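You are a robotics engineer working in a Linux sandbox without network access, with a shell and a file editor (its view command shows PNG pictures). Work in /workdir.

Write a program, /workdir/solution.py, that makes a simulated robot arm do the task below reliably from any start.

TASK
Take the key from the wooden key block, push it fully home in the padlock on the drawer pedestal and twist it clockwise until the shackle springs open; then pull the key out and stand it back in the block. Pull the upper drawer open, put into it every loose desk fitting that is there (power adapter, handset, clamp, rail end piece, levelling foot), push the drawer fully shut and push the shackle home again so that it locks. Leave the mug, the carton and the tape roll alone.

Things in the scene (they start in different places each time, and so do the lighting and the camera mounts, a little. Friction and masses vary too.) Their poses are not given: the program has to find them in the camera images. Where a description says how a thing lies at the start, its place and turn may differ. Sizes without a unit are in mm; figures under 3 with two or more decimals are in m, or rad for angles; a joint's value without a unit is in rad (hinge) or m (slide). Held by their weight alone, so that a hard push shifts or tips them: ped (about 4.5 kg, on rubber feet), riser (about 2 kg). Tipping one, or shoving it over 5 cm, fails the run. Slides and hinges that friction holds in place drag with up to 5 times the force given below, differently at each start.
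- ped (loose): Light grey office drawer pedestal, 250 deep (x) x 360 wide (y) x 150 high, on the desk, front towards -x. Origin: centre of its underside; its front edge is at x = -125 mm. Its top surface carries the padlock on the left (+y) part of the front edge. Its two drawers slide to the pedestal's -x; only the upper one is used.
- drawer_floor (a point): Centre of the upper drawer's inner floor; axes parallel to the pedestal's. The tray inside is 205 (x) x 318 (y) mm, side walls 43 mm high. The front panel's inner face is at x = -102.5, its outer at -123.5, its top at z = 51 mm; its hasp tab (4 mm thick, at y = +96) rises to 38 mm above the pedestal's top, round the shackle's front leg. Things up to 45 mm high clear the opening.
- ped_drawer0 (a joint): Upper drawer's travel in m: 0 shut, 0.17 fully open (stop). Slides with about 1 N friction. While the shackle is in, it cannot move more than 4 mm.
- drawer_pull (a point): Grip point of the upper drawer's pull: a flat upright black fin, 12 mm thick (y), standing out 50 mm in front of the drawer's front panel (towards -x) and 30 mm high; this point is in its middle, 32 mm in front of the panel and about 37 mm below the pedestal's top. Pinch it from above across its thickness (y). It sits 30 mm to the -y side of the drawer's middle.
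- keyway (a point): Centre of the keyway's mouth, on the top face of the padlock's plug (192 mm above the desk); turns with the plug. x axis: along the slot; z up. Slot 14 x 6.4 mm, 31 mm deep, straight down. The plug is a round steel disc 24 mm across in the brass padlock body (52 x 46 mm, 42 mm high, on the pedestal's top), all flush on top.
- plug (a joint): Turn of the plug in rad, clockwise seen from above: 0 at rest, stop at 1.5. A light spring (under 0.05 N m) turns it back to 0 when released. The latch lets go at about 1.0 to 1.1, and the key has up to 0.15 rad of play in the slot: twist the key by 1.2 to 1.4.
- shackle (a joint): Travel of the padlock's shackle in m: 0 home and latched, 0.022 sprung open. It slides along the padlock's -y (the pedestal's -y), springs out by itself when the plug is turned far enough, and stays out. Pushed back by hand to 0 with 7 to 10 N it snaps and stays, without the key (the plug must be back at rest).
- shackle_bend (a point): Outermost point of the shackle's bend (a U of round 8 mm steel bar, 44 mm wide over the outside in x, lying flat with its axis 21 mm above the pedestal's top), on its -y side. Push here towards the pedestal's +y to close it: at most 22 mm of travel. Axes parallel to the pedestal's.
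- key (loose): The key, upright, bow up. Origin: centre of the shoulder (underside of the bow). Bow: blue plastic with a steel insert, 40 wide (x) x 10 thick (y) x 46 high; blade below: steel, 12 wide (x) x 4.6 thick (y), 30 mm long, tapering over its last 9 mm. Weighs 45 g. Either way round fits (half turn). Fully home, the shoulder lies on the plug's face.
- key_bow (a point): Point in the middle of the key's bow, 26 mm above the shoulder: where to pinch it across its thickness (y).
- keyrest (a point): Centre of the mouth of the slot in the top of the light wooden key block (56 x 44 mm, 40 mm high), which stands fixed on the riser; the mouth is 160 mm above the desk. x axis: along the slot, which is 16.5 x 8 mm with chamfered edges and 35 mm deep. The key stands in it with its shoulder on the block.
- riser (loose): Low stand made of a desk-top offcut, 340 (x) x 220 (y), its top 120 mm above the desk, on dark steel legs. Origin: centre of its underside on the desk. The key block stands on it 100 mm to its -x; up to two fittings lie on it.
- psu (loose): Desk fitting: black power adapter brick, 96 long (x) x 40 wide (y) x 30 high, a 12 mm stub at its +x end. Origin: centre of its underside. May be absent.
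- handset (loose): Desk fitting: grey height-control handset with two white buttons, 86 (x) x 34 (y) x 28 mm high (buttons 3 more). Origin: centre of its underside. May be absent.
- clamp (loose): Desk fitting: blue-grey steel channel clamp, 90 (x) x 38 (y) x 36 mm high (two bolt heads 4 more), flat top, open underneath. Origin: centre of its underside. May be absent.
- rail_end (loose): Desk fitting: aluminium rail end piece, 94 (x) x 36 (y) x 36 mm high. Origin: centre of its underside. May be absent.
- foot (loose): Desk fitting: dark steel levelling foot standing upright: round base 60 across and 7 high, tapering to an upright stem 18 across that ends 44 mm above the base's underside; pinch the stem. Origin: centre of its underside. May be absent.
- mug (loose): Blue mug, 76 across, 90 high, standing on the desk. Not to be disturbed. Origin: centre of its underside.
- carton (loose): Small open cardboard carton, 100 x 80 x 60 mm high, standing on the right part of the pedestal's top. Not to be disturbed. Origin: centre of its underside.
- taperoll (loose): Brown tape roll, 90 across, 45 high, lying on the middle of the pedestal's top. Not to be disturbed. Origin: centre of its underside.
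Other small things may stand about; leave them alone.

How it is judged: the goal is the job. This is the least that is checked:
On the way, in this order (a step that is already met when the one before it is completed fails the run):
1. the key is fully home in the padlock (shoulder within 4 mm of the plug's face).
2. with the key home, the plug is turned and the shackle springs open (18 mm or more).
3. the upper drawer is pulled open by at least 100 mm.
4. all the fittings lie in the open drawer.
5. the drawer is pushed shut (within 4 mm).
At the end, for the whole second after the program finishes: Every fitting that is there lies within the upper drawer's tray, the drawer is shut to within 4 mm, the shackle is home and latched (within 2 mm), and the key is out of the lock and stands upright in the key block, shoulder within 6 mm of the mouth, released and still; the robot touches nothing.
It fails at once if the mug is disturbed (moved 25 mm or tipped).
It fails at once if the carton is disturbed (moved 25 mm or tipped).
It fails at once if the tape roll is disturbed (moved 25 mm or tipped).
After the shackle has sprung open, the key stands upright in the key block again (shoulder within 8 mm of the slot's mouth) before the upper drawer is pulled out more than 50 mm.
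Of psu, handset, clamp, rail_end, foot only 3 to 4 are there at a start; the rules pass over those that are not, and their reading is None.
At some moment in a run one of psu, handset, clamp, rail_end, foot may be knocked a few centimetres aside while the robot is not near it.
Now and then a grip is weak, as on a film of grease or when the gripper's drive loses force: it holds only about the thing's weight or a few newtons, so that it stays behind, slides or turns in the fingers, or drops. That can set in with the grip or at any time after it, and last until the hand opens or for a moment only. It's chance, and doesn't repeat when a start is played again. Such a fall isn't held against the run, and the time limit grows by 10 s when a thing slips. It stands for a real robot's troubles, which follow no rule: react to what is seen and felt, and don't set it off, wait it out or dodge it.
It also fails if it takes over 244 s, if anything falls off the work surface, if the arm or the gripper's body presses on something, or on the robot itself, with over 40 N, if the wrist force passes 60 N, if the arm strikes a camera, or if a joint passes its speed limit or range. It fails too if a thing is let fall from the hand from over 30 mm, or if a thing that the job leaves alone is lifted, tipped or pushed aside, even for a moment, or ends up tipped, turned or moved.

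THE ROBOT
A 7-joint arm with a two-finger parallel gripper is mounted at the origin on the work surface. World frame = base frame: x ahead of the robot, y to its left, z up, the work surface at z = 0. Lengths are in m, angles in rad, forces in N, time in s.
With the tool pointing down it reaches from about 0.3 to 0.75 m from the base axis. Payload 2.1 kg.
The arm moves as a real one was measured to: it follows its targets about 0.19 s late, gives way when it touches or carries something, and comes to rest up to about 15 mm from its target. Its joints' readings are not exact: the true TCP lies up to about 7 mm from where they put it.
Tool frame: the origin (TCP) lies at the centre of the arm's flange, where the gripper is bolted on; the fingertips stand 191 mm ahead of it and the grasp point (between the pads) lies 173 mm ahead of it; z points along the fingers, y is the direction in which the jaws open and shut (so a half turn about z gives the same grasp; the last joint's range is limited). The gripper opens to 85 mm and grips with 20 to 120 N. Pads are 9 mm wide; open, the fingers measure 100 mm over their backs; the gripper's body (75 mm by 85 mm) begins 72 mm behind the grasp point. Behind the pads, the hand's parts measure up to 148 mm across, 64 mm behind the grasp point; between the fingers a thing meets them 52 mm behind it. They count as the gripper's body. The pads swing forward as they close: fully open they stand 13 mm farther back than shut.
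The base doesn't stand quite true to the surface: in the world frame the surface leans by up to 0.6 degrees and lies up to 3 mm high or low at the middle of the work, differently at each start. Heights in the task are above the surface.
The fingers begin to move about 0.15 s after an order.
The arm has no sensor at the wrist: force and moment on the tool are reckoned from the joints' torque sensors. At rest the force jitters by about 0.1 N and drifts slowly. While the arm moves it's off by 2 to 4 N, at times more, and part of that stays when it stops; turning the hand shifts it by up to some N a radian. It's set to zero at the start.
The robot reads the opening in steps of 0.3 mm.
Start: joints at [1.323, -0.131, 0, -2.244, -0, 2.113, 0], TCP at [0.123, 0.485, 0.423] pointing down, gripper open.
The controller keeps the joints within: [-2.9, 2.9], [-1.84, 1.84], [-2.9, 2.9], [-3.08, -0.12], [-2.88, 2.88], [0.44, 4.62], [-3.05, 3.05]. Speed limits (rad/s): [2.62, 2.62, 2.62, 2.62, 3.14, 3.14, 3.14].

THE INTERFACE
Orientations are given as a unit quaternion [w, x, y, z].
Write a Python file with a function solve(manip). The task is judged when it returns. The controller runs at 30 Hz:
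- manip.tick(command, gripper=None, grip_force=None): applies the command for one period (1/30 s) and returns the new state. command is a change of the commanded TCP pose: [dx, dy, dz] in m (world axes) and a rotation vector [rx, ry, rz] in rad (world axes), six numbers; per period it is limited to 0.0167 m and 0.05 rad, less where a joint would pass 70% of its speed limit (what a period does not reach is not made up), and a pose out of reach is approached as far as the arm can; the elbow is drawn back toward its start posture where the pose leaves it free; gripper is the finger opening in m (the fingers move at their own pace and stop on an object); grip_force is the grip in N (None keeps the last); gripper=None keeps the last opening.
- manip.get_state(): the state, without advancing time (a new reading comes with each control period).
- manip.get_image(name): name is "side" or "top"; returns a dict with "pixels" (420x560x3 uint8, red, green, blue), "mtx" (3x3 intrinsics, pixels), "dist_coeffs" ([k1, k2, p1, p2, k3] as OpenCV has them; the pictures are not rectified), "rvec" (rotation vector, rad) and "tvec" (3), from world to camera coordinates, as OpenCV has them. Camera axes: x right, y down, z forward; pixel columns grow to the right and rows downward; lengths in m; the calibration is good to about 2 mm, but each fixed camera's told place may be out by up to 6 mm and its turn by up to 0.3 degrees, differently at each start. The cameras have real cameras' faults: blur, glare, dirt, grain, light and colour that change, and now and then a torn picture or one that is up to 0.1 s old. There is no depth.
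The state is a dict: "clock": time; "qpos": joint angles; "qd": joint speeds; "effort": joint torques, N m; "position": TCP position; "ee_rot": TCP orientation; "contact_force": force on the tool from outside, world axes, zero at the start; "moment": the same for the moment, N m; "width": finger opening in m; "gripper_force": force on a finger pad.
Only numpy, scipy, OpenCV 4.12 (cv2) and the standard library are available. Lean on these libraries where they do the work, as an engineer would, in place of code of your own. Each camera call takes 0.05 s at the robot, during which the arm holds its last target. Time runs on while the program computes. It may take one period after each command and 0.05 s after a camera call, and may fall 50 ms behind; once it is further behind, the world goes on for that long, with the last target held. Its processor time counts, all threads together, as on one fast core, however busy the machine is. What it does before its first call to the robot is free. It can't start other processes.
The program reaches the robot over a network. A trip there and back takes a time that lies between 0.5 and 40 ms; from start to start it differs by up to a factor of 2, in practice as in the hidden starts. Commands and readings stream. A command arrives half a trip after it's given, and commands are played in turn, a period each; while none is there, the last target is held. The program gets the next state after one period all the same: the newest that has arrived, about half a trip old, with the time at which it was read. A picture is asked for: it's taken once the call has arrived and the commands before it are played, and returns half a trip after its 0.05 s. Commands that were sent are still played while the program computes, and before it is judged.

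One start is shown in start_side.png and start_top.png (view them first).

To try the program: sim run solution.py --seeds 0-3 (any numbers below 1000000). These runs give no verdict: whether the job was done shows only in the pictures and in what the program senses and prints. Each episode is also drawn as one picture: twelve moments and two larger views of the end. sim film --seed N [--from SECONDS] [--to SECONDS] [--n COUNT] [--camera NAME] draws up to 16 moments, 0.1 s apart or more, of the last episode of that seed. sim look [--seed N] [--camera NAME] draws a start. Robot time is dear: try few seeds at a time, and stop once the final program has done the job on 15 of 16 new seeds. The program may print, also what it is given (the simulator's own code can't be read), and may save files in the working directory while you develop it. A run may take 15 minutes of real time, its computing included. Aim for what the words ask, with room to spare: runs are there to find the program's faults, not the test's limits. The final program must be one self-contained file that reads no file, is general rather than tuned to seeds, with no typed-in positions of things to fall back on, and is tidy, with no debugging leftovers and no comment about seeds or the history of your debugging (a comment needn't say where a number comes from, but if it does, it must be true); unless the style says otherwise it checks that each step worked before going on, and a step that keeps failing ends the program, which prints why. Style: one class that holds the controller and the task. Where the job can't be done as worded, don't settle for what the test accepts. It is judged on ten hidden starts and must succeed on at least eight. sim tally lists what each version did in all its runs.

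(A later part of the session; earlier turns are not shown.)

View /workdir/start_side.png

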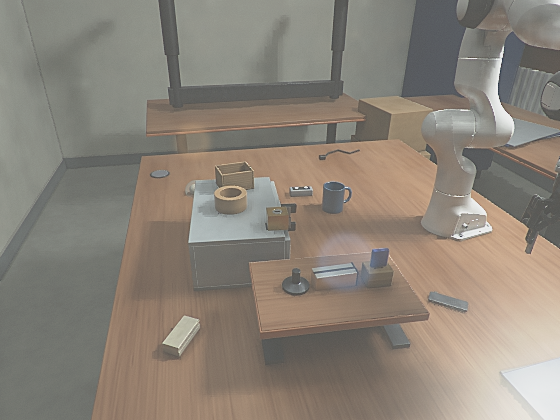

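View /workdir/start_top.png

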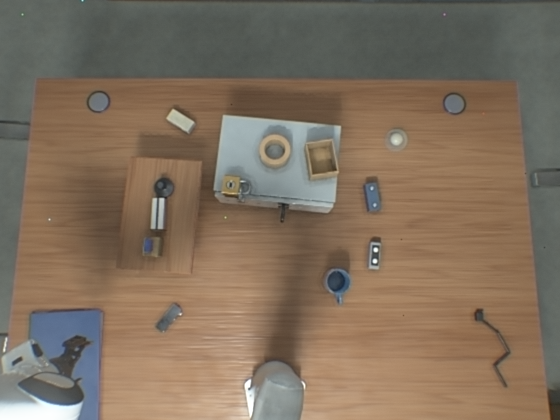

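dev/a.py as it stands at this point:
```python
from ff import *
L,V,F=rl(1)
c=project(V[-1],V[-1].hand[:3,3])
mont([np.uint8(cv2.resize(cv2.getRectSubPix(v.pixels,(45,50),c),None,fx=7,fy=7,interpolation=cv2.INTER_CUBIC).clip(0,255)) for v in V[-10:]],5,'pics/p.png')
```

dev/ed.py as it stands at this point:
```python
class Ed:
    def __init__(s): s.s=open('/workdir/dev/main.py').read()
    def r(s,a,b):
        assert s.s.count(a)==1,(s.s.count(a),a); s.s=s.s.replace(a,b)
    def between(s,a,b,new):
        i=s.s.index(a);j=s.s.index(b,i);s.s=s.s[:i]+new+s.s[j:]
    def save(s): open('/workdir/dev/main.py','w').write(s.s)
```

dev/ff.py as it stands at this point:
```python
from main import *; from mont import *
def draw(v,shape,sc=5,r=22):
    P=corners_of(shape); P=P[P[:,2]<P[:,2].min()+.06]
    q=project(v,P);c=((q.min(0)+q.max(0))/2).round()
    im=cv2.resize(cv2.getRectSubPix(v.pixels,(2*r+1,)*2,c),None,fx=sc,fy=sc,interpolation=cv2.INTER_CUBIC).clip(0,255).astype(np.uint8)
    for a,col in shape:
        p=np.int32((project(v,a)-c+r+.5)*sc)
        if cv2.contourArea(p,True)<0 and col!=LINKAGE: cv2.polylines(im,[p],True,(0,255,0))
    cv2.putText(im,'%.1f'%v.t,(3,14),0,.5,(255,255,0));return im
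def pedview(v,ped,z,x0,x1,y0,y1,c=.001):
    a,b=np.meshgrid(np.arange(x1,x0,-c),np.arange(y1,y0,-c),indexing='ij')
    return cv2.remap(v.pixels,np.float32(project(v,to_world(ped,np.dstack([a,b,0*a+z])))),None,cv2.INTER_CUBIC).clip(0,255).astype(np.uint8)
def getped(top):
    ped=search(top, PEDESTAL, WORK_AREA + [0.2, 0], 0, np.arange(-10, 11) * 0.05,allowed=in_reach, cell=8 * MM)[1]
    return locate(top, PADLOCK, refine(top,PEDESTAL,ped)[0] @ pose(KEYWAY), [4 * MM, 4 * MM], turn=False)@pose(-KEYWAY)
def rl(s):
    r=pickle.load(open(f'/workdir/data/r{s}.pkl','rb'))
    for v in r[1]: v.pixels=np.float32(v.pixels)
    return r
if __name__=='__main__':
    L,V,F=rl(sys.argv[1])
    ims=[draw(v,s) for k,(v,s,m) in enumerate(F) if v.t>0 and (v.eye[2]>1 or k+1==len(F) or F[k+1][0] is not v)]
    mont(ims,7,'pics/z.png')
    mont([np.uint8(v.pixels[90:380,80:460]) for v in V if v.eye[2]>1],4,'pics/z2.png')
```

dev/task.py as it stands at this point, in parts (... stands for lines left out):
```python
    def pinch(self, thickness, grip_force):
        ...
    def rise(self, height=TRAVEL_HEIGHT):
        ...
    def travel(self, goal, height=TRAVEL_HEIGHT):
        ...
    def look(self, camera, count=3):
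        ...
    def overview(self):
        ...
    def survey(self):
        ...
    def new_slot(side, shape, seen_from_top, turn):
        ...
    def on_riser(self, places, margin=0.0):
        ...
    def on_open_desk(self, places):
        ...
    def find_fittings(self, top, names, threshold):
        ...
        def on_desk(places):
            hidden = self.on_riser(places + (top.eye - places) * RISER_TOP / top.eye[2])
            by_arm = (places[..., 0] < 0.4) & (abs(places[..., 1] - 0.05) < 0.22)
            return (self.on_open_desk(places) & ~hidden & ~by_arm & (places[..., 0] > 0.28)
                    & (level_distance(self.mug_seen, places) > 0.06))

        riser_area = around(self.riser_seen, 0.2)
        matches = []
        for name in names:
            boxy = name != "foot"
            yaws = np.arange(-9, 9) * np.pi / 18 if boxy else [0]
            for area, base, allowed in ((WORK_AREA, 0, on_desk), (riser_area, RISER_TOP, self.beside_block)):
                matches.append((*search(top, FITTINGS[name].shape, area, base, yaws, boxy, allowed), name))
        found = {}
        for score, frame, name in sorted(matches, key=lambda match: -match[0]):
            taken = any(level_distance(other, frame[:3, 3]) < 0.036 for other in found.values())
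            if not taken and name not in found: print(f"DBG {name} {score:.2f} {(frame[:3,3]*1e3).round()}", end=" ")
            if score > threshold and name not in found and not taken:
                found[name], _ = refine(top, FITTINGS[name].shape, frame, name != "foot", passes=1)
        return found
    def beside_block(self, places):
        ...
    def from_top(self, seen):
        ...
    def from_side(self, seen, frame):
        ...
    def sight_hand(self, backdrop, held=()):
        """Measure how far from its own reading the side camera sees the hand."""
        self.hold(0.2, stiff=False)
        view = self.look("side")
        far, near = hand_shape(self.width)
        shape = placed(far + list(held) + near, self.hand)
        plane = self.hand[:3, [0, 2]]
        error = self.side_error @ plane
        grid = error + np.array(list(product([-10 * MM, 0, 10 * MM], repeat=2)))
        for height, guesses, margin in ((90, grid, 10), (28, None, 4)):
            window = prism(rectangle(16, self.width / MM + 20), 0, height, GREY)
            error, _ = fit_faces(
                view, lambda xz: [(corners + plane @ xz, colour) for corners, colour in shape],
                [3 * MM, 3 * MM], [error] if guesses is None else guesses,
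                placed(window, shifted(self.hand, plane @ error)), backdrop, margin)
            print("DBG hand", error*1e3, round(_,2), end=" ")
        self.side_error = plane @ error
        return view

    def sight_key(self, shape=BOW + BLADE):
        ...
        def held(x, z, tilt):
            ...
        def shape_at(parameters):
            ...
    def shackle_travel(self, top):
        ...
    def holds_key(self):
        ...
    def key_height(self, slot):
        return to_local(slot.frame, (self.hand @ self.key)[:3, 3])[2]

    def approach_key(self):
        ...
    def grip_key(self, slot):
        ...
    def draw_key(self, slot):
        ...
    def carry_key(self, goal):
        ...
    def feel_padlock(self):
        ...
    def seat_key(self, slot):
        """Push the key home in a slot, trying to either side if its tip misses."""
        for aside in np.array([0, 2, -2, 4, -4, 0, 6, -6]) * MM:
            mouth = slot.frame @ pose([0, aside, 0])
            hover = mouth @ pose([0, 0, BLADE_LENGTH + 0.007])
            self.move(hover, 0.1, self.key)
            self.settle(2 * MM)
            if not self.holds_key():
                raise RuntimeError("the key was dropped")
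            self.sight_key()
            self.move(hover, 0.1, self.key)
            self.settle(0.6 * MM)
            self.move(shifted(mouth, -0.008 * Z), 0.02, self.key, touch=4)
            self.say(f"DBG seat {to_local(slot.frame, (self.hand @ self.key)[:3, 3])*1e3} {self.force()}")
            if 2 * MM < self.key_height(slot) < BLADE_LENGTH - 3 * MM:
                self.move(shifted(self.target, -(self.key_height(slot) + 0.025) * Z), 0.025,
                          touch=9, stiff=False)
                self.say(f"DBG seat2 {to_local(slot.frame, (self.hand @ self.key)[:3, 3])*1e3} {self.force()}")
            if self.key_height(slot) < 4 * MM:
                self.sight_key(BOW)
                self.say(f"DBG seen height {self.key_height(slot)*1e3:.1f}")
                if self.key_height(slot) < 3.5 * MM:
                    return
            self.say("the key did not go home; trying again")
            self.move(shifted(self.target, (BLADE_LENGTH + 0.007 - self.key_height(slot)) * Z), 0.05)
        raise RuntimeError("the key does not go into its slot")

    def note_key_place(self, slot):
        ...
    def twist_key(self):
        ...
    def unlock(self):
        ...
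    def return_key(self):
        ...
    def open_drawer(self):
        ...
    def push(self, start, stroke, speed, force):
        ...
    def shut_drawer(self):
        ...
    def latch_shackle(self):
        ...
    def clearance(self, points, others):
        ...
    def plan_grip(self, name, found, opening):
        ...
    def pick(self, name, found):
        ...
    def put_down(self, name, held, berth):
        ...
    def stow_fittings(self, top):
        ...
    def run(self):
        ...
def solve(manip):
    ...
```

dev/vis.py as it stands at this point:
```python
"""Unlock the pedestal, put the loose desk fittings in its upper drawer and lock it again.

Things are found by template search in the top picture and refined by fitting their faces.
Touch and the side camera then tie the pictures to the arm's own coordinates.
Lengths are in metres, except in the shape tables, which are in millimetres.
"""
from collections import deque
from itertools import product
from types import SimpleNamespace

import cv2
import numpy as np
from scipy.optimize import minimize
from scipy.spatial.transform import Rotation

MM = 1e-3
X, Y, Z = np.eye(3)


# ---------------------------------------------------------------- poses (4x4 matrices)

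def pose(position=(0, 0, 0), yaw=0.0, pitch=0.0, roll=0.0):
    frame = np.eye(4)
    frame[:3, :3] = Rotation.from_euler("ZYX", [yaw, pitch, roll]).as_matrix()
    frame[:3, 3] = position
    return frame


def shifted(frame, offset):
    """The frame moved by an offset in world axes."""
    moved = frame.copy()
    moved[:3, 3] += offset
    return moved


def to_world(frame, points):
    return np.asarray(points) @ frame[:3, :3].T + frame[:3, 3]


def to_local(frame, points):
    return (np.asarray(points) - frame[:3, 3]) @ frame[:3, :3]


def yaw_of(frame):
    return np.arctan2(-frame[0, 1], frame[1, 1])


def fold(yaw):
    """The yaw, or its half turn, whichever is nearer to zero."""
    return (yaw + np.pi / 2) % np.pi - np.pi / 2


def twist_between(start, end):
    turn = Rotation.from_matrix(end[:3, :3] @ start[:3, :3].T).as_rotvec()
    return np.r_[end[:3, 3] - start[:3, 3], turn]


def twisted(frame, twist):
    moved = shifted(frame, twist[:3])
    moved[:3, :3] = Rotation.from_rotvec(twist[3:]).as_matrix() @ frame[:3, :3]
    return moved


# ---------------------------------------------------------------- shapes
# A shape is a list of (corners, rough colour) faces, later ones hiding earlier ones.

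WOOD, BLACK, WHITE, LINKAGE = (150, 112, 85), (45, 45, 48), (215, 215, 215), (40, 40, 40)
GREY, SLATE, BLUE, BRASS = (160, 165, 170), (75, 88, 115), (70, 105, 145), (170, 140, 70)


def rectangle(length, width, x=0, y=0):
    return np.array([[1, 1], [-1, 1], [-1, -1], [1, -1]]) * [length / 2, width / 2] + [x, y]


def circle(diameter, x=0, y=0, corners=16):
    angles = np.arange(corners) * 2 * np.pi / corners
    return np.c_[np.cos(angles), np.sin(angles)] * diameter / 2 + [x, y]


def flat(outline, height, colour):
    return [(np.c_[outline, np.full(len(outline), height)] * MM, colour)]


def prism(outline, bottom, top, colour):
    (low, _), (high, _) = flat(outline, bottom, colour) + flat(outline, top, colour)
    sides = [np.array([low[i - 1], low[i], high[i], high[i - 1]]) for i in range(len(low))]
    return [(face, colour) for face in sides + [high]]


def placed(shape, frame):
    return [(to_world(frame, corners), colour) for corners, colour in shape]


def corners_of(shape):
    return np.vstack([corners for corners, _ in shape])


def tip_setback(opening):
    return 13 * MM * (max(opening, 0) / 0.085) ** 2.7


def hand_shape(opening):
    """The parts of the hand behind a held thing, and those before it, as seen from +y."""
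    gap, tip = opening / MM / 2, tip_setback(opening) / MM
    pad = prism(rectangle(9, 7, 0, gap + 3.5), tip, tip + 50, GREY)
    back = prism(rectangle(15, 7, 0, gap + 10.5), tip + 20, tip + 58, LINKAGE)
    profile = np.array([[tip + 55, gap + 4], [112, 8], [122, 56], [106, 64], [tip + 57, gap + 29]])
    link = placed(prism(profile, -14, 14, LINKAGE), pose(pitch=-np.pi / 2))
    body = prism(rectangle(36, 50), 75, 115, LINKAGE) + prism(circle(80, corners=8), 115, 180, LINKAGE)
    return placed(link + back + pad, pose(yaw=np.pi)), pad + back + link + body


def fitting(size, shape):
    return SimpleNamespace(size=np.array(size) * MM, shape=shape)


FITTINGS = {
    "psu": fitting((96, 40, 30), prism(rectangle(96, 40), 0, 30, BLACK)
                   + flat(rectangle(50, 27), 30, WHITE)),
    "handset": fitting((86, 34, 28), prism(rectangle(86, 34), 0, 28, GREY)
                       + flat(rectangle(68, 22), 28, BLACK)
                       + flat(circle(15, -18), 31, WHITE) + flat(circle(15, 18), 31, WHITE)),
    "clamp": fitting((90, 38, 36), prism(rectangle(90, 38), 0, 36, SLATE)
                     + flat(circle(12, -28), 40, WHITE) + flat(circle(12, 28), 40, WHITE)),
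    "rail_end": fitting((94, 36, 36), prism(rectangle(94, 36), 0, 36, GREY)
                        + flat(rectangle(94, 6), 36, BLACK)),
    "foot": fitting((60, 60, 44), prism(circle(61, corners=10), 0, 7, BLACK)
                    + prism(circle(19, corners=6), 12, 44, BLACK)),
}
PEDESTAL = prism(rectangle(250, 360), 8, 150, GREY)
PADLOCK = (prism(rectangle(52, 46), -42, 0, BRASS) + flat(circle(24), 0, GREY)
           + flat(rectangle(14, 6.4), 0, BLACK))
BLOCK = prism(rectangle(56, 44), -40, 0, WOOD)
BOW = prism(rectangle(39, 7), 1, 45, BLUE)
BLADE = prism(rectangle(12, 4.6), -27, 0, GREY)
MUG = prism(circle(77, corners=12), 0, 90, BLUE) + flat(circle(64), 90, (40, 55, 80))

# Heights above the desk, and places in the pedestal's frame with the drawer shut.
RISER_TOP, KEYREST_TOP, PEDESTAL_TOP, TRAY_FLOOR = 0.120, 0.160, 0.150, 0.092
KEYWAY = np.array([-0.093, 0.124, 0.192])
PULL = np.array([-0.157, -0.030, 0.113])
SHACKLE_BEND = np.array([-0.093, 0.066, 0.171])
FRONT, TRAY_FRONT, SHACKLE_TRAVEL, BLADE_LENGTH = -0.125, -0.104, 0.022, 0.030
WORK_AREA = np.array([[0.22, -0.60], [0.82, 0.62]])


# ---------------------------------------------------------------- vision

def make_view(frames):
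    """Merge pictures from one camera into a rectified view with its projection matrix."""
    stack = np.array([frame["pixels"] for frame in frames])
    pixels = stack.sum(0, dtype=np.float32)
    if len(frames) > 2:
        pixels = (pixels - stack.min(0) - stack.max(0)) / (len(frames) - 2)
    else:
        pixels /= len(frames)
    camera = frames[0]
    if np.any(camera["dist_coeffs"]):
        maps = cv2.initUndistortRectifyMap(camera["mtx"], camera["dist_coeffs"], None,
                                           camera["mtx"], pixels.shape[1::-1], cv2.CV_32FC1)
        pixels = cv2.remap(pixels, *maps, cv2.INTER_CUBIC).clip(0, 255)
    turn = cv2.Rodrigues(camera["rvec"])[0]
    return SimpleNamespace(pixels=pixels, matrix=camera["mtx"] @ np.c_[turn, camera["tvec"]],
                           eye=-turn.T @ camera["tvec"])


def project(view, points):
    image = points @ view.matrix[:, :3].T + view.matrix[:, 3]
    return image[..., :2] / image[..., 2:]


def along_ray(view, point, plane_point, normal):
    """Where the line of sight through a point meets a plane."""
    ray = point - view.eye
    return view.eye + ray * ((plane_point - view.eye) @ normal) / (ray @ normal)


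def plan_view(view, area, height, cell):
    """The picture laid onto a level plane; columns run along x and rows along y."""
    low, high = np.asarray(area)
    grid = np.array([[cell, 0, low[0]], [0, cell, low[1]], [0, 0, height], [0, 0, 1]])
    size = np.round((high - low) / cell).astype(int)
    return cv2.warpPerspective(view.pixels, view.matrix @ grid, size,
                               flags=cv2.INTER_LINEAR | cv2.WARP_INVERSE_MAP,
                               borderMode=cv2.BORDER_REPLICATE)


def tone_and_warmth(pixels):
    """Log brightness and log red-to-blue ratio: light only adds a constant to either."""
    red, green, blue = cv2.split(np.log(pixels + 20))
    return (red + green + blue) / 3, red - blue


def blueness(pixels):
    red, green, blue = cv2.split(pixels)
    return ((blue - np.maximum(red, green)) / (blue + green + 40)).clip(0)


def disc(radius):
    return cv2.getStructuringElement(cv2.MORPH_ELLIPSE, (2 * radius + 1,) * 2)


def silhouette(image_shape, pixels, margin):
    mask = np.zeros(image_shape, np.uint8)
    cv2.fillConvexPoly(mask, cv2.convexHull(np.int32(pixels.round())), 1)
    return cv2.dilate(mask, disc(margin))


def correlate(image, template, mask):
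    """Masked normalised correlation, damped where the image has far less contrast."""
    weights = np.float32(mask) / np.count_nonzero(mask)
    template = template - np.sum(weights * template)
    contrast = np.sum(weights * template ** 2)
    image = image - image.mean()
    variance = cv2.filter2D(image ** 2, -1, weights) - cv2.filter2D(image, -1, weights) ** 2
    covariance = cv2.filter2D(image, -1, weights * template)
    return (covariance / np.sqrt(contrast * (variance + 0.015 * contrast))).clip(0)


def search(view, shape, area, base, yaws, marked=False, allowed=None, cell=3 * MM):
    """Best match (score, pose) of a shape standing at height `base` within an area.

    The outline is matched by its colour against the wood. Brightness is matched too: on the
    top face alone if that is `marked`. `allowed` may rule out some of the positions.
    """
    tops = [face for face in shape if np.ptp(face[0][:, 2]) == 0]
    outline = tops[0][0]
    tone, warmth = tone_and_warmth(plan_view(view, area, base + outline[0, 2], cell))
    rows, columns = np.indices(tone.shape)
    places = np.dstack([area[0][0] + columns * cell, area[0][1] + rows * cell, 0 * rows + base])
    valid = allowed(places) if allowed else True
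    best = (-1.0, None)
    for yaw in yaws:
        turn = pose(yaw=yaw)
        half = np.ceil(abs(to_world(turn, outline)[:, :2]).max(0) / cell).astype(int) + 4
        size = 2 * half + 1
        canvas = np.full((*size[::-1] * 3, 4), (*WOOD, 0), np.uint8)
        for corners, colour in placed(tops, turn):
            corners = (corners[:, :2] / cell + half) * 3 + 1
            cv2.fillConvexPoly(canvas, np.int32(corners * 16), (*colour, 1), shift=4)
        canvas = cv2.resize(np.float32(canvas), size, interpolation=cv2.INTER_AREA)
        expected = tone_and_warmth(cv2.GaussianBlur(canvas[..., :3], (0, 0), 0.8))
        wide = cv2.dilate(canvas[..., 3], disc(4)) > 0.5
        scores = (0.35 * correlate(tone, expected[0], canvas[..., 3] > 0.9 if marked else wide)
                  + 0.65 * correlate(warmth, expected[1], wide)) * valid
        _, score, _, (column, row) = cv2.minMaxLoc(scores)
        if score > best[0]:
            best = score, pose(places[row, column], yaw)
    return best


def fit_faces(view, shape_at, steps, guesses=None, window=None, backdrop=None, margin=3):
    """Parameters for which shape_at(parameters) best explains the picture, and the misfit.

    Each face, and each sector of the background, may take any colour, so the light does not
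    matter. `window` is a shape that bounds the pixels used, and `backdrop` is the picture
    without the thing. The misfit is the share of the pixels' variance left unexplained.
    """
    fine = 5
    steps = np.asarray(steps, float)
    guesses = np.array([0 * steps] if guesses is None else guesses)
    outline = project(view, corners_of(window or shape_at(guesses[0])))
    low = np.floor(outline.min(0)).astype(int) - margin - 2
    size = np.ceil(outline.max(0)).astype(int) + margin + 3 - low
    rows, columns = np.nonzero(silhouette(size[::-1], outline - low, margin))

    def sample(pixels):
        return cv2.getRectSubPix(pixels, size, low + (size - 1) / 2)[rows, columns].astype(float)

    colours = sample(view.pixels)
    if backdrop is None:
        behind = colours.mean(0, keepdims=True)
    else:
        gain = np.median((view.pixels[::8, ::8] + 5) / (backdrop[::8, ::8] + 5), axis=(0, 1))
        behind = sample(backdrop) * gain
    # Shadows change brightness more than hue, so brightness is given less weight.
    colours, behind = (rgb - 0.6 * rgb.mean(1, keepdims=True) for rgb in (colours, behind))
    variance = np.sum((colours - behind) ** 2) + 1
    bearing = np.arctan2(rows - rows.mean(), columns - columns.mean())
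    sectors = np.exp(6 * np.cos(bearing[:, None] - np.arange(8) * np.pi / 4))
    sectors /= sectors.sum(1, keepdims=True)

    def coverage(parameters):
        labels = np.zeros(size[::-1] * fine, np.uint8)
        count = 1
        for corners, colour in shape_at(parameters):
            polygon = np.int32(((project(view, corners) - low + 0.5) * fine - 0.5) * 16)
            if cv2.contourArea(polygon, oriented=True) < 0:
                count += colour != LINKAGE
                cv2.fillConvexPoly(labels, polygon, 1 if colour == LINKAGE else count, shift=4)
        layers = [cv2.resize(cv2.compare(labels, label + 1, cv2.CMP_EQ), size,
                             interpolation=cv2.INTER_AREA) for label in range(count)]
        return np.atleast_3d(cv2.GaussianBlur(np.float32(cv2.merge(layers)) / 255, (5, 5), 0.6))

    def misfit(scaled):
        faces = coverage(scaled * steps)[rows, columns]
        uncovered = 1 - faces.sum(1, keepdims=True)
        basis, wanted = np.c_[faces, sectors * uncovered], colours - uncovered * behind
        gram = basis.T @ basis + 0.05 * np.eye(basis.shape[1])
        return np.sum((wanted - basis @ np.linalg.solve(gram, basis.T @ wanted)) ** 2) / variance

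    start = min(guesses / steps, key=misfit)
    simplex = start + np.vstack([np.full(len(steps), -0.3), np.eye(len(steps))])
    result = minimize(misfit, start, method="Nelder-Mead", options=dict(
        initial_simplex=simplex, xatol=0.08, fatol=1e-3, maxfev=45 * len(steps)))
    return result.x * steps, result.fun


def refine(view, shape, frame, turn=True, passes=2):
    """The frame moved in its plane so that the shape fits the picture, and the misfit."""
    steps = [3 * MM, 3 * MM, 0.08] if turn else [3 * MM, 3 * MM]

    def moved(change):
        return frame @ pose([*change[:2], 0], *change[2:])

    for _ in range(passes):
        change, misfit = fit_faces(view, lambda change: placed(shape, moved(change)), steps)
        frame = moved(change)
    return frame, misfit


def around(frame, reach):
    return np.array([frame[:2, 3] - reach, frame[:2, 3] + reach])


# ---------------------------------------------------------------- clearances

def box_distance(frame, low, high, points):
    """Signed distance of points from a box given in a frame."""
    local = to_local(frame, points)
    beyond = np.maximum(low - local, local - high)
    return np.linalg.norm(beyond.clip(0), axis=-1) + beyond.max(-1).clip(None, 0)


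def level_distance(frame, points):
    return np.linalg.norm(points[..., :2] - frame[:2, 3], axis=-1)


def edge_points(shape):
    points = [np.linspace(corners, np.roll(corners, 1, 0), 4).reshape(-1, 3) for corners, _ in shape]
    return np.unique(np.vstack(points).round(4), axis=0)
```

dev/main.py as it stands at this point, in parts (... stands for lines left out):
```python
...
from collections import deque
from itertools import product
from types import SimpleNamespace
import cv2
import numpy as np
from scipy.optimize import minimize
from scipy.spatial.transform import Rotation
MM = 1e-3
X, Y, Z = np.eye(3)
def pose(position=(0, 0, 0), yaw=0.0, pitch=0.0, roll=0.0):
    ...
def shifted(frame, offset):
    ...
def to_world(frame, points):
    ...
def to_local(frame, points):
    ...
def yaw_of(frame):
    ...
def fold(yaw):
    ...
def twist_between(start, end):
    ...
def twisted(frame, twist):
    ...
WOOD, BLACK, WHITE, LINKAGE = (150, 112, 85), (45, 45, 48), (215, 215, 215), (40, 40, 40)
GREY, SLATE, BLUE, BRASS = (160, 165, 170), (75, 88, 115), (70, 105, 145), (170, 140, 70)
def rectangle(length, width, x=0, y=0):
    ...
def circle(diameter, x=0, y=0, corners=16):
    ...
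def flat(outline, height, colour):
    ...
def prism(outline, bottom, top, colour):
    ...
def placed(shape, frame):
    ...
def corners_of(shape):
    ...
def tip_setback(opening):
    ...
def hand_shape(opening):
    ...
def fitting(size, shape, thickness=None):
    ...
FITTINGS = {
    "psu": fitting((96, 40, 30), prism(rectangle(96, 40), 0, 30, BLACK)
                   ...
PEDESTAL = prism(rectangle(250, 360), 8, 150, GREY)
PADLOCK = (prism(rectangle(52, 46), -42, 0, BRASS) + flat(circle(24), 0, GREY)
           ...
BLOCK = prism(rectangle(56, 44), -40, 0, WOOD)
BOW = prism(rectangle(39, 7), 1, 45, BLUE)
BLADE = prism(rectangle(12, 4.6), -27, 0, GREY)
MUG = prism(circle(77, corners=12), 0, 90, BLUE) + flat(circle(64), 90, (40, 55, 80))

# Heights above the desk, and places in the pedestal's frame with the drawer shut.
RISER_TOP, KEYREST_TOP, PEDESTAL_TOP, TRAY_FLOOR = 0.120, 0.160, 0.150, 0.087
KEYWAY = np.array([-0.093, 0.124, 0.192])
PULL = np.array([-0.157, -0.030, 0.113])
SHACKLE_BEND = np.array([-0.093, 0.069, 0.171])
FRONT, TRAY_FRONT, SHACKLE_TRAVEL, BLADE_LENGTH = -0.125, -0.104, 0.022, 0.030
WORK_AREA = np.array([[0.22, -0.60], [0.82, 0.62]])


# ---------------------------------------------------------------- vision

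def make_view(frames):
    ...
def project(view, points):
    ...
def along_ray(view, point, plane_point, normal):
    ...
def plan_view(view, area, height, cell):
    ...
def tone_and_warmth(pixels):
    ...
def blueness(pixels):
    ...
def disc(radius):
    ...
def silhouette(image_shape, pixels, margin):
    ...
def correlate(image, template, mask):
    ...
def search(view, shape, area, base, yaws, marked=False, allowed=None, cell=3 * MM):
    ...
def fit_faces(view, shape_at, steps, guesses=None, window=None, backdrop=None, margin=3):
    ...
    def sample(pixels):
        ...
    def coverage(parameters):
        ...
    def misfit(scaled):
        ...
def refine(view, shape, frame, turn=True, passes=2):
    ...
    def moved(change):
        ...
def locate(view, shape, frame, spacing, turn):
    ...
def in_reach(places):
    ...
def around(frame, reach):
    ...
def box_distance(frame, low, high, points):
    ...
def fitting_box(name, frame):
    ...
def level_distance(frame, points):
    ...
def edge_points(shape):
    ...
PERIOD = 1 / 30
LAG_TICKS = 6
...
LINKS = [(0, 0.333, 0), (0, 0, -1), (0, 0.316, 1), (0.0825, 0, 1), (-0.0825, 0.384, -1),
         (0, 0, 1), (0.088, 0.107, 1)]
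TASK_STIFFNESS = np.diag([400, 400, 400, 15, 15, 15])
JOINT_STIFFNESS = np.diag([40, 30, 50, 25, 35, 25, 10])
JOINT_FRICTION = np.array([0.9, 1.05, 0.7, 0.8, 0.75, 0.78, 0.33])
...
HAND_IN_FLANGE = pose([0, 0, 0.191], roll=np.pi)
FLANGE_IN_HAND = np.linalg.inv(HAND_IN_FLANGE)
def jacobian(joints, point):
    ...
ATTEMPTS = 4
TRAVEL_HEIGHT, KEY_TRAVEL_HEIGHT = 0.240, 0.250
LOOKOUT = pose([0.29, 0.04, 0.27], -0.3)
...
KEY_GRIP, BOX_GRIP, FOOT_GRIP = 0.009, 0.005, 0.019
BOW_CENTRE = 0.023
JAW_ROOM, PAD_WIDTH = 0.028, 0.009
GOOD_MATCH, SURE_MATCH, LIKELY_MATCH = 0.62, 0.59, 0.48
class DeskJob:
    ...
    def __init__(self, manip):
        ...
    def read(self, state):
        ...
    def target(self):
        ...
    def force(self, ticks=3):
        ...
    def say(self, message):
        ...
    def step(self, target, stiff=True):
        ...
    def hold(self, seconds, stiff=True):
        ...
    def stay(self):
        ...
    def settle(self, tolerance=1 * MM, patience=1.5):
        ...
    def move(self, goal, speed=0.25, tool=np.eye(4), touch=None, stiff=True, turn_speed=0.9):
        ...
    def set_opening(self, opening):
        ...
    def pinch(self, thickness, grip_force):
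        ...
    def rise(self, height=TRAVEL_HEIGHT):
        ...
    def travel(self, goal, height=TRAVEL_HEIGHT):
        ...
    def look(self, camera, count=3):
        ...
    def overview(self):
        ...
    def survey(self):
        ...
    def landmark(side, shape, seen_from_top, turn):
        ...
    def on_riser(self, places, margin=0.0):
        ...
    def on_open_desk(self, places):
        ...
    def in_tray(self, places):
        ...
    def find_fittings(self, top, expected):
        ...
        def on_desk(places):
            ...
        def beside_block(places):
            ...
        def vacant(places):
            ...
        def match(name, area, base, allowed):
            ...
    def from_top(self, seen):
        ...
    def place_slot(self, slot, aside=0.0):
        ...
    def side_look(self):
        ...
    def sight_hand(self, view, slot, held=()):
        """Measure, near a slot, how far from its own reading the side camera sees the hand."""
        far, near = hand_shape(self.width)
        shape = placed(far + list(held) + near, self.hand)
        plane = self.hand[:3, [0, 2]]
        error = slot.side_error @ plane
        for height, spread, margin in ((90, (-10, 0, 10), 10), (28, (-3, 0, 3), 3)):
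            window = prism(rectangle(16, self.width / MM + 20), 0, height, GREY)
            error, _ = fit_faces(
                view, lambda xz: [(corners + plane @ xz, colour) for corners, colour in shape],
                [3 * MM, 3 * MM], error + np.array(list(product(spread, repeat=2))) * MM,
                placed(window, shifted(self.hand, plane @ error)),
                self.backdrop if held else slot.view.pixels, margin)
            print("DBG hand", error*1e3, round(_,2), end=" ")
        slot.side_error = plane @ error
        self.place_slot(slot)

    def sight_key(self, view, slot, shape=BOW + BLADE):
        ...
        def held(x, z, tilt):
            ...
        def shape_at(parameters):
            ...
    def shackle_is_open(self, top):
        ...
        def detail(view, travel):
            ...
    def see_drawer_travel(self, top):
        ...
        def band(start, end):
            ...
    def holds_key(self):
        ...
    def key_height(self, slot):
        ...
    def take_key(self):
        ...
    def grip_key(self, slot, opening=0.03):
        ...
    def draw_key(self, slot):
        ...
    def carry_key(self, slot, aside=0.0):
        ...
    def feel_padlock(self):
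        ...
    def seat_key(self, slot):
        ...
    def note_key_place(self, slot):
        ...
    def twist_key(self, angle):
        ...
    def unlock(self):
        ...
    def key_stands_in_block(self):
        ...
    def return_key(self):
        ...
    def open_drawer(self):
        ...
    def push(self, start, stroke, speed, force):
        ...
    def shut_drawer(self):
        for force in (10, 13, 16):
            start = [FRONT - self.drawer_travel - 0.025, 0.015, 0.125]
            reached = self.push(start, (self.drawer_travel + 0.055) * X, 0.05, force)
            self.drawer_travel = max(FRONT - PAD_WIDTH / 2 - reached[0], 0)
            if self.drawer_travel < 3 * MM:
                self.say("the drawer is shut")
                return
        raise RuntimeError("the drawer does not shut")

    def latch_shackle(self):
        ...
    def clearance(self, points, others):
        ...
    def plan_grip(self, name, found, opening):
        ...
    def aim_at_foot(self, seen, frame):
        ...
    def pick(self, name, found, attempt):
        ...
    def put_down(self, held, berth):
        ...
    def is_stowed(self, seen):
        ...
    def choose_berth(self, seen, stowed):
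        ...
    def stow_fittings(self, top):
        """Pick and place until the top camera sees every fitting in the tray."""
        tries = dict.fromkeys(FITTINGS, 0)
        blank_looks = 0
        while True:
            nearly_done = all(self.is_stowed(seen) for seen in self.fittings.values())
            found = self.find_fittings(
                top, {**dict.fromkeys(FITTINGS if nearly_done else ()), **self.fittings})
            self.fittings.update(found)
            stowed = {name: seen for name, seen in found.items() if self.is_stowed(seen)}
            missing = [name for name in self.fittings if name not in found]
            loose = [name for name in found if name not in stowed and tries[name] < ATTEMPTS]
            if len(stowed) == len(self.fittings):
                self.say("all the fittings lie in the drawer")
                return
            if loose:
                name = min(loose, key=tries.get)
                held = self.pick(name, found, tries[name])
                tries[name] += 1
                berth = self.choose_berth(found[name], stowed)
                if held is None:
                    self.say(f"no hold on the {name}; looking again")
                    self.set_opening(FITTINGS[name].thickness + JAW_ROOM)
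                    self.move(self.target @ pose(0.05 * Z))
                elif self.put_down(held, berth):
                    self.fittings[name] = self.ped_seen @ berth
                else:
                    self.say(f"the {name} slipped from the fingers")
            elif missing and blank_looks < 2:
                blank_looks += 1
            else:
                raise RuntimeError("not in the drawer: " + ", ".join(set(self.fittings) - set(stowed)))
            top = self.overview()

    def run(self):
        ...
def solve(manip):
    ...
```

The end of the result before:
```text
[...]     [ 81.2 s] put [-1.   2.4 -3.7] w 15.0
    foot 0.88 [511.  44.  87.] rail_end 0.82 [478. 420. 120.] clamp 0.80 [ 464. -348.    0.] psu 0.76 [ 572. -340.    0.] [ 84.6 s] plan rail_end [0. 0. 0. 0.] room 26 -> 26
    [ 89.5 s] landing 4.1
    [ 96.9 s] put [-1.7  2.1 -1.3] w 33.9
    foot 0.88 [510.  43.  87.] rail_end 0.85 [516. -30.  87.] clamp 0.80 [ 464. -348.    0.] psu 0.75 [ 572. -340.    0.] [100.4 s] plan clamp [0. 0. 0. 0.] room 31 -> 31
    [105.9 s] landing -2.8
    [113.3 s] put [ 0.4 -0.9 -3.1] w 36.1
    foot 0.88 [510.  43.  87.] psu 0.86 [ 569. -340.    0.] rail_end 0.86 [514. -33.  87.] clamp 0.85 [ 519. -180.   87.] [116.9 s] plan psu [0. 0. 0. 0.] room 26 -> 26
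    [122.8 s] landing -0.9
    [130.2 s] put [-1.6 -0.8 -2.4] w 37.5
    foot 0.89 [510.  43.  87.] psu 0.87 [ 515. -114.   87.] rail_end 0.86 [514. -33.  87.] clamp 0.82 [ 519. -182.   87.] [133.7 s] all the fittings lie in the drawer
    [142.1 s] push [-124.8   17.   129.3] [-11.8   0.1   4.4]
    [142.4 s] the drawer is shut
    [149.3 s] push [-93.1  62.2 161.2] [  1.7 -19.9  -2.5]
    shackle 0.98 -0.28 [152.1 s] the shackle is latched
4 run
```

```bash
cd /workdir; python3 dev/ff.py 3; mv pics/z2.png pics/p.png; sed -i 's/sc=5,r=22/sc=4,r=28/' dev/ff.py; cat > dev/a.py <<'E'
from ff import *
ims=[]
for s,t0,t1 in((1,84.4,89),(2,51,56),(3,66.9,72)):
    L,V,F=rl(s);ims+=[draw(v,sh,5,32) for v,sh,m in F if t0-1<v.t<t1 and v.eye[2]<1]
mont(ims,5,'pics/z.png')
E
python3 dev/a.py
```

View /workdir/pics/z.png

View /workdir/pics/p.png

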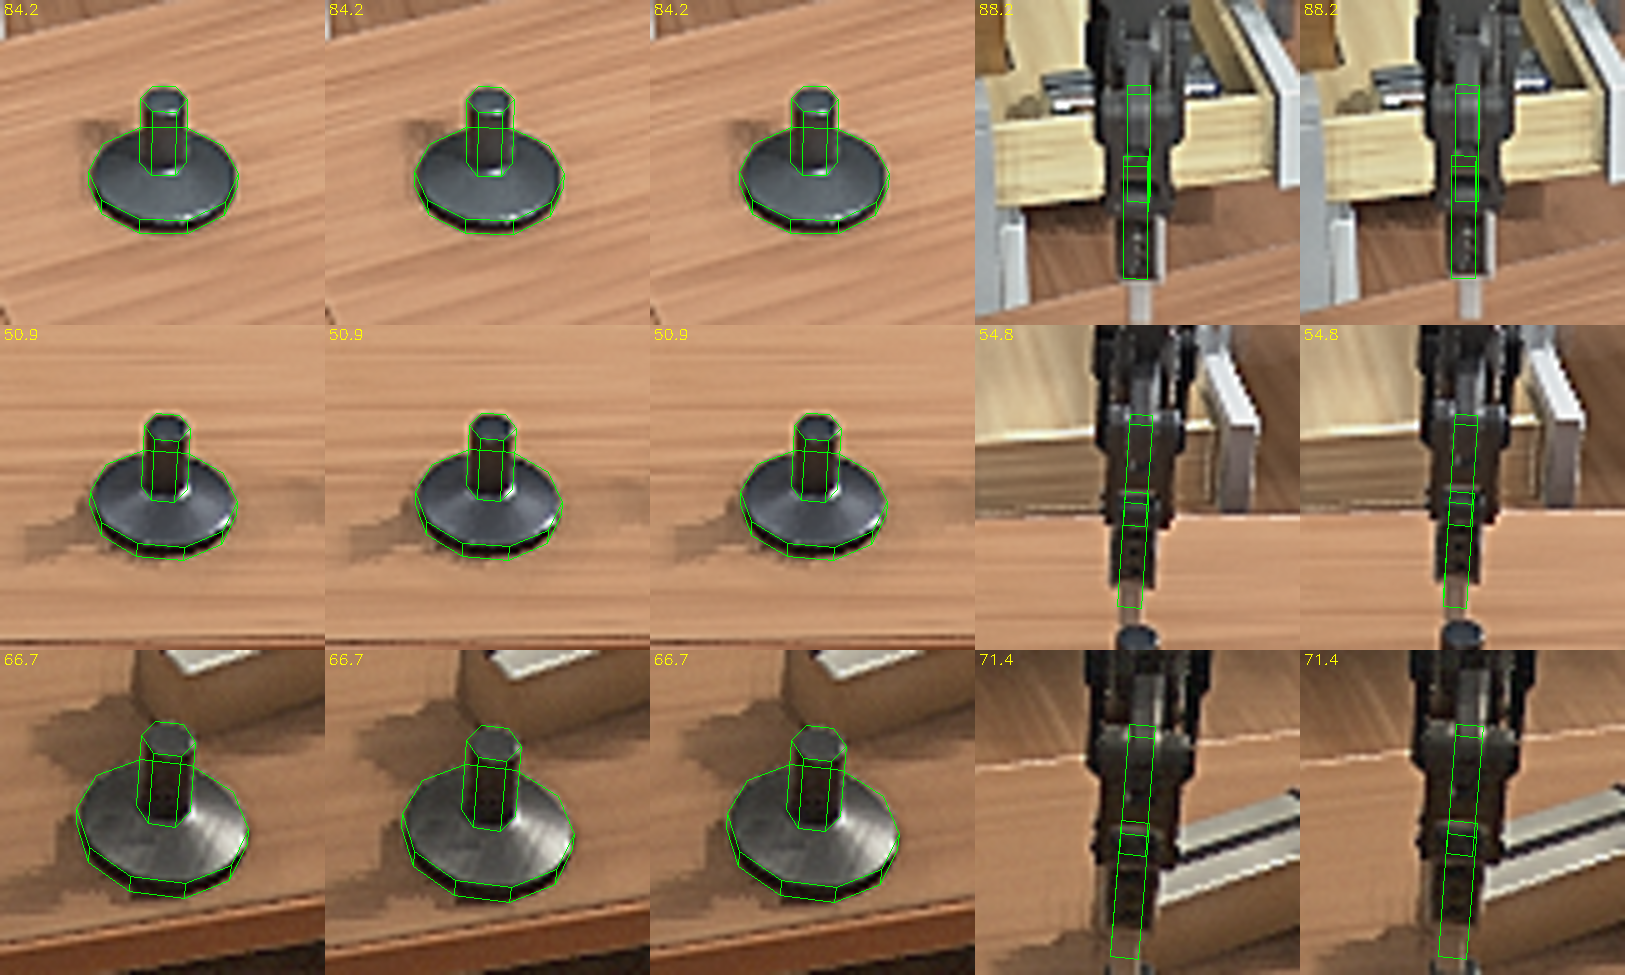

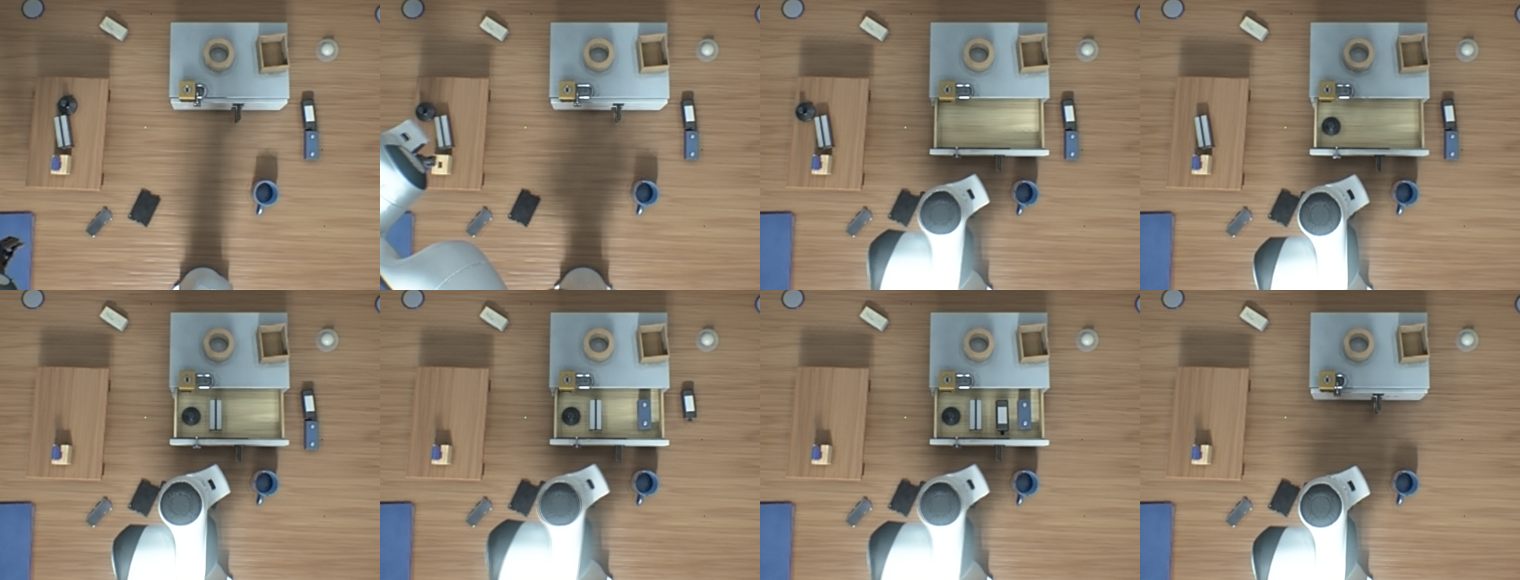

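```bash
cd /workdir; cat > dev/a.py <<'E'
from ff import *
np.set_printoptions(precision=1,suppress=True)
L,V,F=rl(1);ims=[]
for v,sh,m in F:
    if 84<v.t<89 or v.t==0: print(round(v.t,1),v.eye*1e3,len(sh),corners_of(sh).mean(0)*1e3,round(m,2))
    if 84<v.t<85 and v.eye[2]>1: ims.append(draw(v,sh,6,25))
for l in L[(L[:,0]>87.5)&(L[:,0]<93)][::10]:print(l[0].round(1),l[1:4]*1e3,l[10:13],l[16]*1e3)
mont(ims,4,'pics/z.png')
E
python3 dev/a.py
```

View /workdir/pics/z.png

```text
0 [ 342.     5.4 1279.2] 5 [721.4 -48.5  93.2] 0.71
0 [ 342.     5.4 1279.2] 5 [721.4 -48.8  93.2] 0.7
0 [ 342.     5.4 1279.2] 7 [633.   79.5 183.6] 0.12
0 [ 342.     5.4 1279.2] 7 [633.   79.4 183.6] 0.15
0 [ 342.     5.4 1279.2] 7 [632.9  79.5 183.6] 0.15
0 [784.5 999.9 661.5] 7 [639.4  75.6 183.6] 0.32
0 [784.5 999.9 661.5] 7 [639.1  75.8 183.6] 0.26
0 [784.5 999.9 661.5] 7 [639.3  75.6 183.6] 0.27
0 [ 342.     5.4 1279.2] 10 [408.  350.8 165.7] 0.26
0 [ 342.     5.4 1279.2] 10 [406.4 350.6 165.7] 0.26
0 [784.5 999.9 661.5] 10 [415.8 339.8 165.7] 0.1
0 [784.5 999.9 661.5] 10 [416.  340.3 165.7] 0.1
0 [784.5 999.9 661.5] 10 [415.8 339.9 165.7] 0.1
0 [ 342.     5.4 1279.2] 6 [506.5 372.5 144. ] 0.1
0 [ 342.     5.4 1279.2] 8 [ 497.7 -315.8   25.7] 0.19
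0 [ 342.     5.4 1279.2] 6 [ 583.2 -297.3   20. ] 0.25
0 [ 342.     5.4 1279.2] 18 [603.9 365.8 134.3] 0.44
84.2 [ 342.     5.4 1279.2] 8 [ 529.4 -147.5  112.7] 0.13
84.2 [ 342.     5.4 1279.2] 6 [537.3  75.9 111. ] 0.14
84.2 [ 342.     5.4 1279.2] 18 [602.7 365.8 134.3] 0.45
84.2 [ 342.     5.4 1279.2] 6 [ 594.6 -297.3   20. ] 0.15
84.2 [784.5 999.9 661.5] 18 [597.1 374.8 134.3] 0.12
84.2 [784.5 999.9 661.5] 18 [596.7 375.3 134.3] 0.16
84.2 [784.5 999.9 661.5] 18 [596.7 375.  134.3] 0.16
88.2 [784.5 999.9 661.5] 46 [614.5 361.6 301.1] 0.19
88.2 [784.5 999.9 661.5] 46 [615.1 361.4 299. ] 0.14
87.5 [611.3 363.1 227.5] [-3.9  1.9  0.3] 45.87
87.8 [612.7 360.7 201.5] [-4.7  2.9  0.6] 45.87
88.2 [614.  361.5 201.1] [-4.3  2.  -0. ] 45.87
88.8 [611.1 366.1 199.4] [-4.2  1.6  0.4] 45.87
89.2 [603.4 367.  195.9] [-4.8  1.4  0.8] 45.87
89.5 [605.4 365.3 193.8] [-4.4  1.9  0.9] 45.87
89.8 [603.7 364.9 182. ] [-5.1  2.4 -0.1] 45.87
90.2 [604.  364.8 168.1] [-4.8  1.7 -0.7] 45.87
90.5 [603.9 365.  154.9] [-3.8  0.9 -0.1] 45.87
90.8 [602.5 365.1 145.4] [-3.6  1.4 -0.3] 45.87
91.2 [602.7 364.7 145.2] [-4.   2.3  0.4] 41.699999999999996
91.5 [602.9 364.5 145.1] [-4.4  2.   0.5] 26.687999999999995
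91.8 [603.  364.5 145.3] [-4.   1.8  1.1] 12.509999999999998
92.2 [603.  364.5 145.3] [-3.7  2.1  1.5] 11.953999999999999
92.5 [603.1 364.4 145.8] [-3.4  2.1 -2.4] 11.953999999999999
92.8 [602.8 364.  174.9] [-3.9  0.5 -1. ] 11.953999999999999
```

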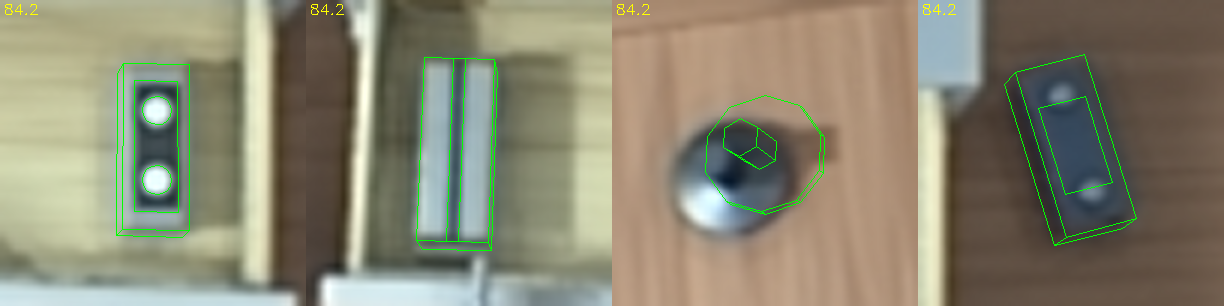

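```bash
cd /workdir/dev; python3 - <<'E'
from ed import *; e=Ed()
e.r('''                found[name], _ = refine(top, FITTINGS[name].shape, frame, name != "foot", passes=1)
''','''                found[name] = frame
                if name != "foot":
                    fitted, _ = refine(top, FITTINGS[name].shape, frame, passes=1)
                    if level_distance(frame, fitted[:3, 3]) < 6 * MM:
                        found[name] = fitted
''')
e.r("[-0.093, 0.124","[-0.0975, 0.124");e.r("[-0.093, 0.069","[-0.0975, 0.069")
e.r("if self.drawer_travel < 3 * MM:","if self.drawer_travel < 4 * MM:")
e.r('''        shape = placed(far + list(held) + near, self.hand)
''','''        whole = placed(far + list(held) + near, self.hand)
        dark = [face for face in whole if face[1] != GREY]
''')
e.r("for height, spread, margin in ((90, (-10, 0, 10), 10), (28, (-3, 0, 3), 3)):","for shape, height, spread, margin in ((dark, 60, (-10, 0, 10), 9), (whole, 28, (-3, 0, 3), 3)):")
e.r('''    link = placed(prism(profile, -14, 14, LINKAGE), pose(pitch=-np.pi / 2))
''','''    knuckle = np.array([[tip + 62, gap + 2], [112, 4], [112, 18], [tip + 62, gap + 14]])
    link = placed(prism(profile, -14, 14, LINKAGE) + prism(knuckle, -19, 19, LINKAGE),
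                  pose(pitch=-np.pi / 2))
''')
e.r('''        return to_local(slot.frame, (self.hand @ self.key)[:3, 3])[2]''','''        """The shoulder's height over a slot, unaffected by doubt about the slot's distance."""
        shoulder = (self.hand @ self.key)[:3, 3] + slot.side_error
        return (shoulder - along_ray(slot.view, slot.side[:3, 3], shoulder, slot.frame[:3, 1]))[2]''')
e.r("if 2 * MM < self.key_height(slot)","if 3 * MM < self.key_height(slot)")
e.r("if self.key_height(slot) < 4 * MM:","if self.key_height(slot) < 8 * MM:")
e.r("if self.key_height(slot) < 3.5 * MM:","if self.key_height(slot) < 3 * MM:")
e.between("        blank_looks = 0","            if loose:",'''        count, blank_looks = len(self.fittings), 0
        while True:
            nearly_done = sum(map(self.is_stowed, self.fittings.values())) >= count
            found = self.find_fittings(
                top, {**dict.fromkeys(FITTINGS if nearly_done or blank_looks else ()), **self.fittings})
            count = max(count, len(found))
            self.fittings = found if len(found) == count else {**self.fittings, **found}
            stowed = {name: seen for name, seen in found.items() if self.is_stowed(seen)}
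            loose = [name for name in found if name not in stowed and tries[name] < ATTEMPTS]
            if len(stowed) == count:
                self.say("all the fittings lie in the drawer")
                return
''')
e.r("elif missing and blank_looks < 2","elif len(found) < count and blank_looks < 2")
e.r('''"not in the drawer: " + ", ".join(set(self.fittings) - set(stowed))''','''f"only {len(stowed)} of {count} fittings could be put away"''')
e.save()
E
cd ..; cat > dev/a.py <<'E'
from ff import *
np.set_printoptions(precision=1,suppress=True)
for s in range(4):
  L,V,F=rl(s);j=DeskJob.__new__(DeskJob);j.place_slot=lambda *a:0
  for k,v in enumerate(V):
    if v.eye[2]<1 and v.width>.043 and v.width<.06 and v.hand[0,3]>.33:
      j.hand,j.width=v.hand,v.width
      for e0 in([0,0,0],[.006,0,.008],[-.006,0,-.008]):
        j.sight_hand(v,SimpleNamespace(side_error=np.array(e0),view=V[k-1]));print('|',end='')
      print(s)
E
python3 dev/a.py | sed 's/DBG hand//g'
```

```text
 [1.  3.5] 0.22  [ 1.9 -1.6] 0.11 | [0.8 2.6] 0.21  [ 1.9 -2.2] 0.11 | [0.9 2.5] 0.24  [ 1.9 -2.2] 0.11 |0
 [2.2 4.3] 0.4  [2.  1.2] 0.18 | [2.2 4.3] 0.41  [1.9 1.1] 0.18 | [2.4 4.3] 0.41  [1.9 0.9] 0.18 |1
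 [ 1.  15.1] 0.27  [ 3.2 19.7] 0.16 | [-0.5 13.5] 0.23  [ 1.6 14.7] 0.13 | [ 1.6 14.5] 0.24  [ 1.5 14.9] 0.14 |1
 [ 5.7 -3. ] 0.12  [ 6.6 -6.9] 0.13 | [ 5.  -4.8] 0.11  [ 6.5 -6. ] 0.12 | [ 6.1 -4.8] 0.12  [ 6.5 -6.4] 0.12 |2
 [ 4.6 -4.1] 0.21  [ 4.1 -5.2] 0.09 | [ 4.3 -4. ] 0.21  [ 4.2 -5.1] 0.09 | [ 5.2 -4.6] 0.19  [ 4.1 -5. ] 0.1 |2
 [-1.   4.8] 0.19  [0.9 0.7] 0.15 | [-0.9  4.7] 0.18  [0.8 1. ] 0.14 | [-0.8  5.1] 0.2  [0.8 1. ] 0.14 |3
 [-1.2  6.1] 0.23  [-1.5  2.9] 0.04 | [-2.3  4.8] 0.18  [-1.5  3. ] 0.05 | [0.2 5.4] 0.22  [-2.   3.1] 0.06 |3
```

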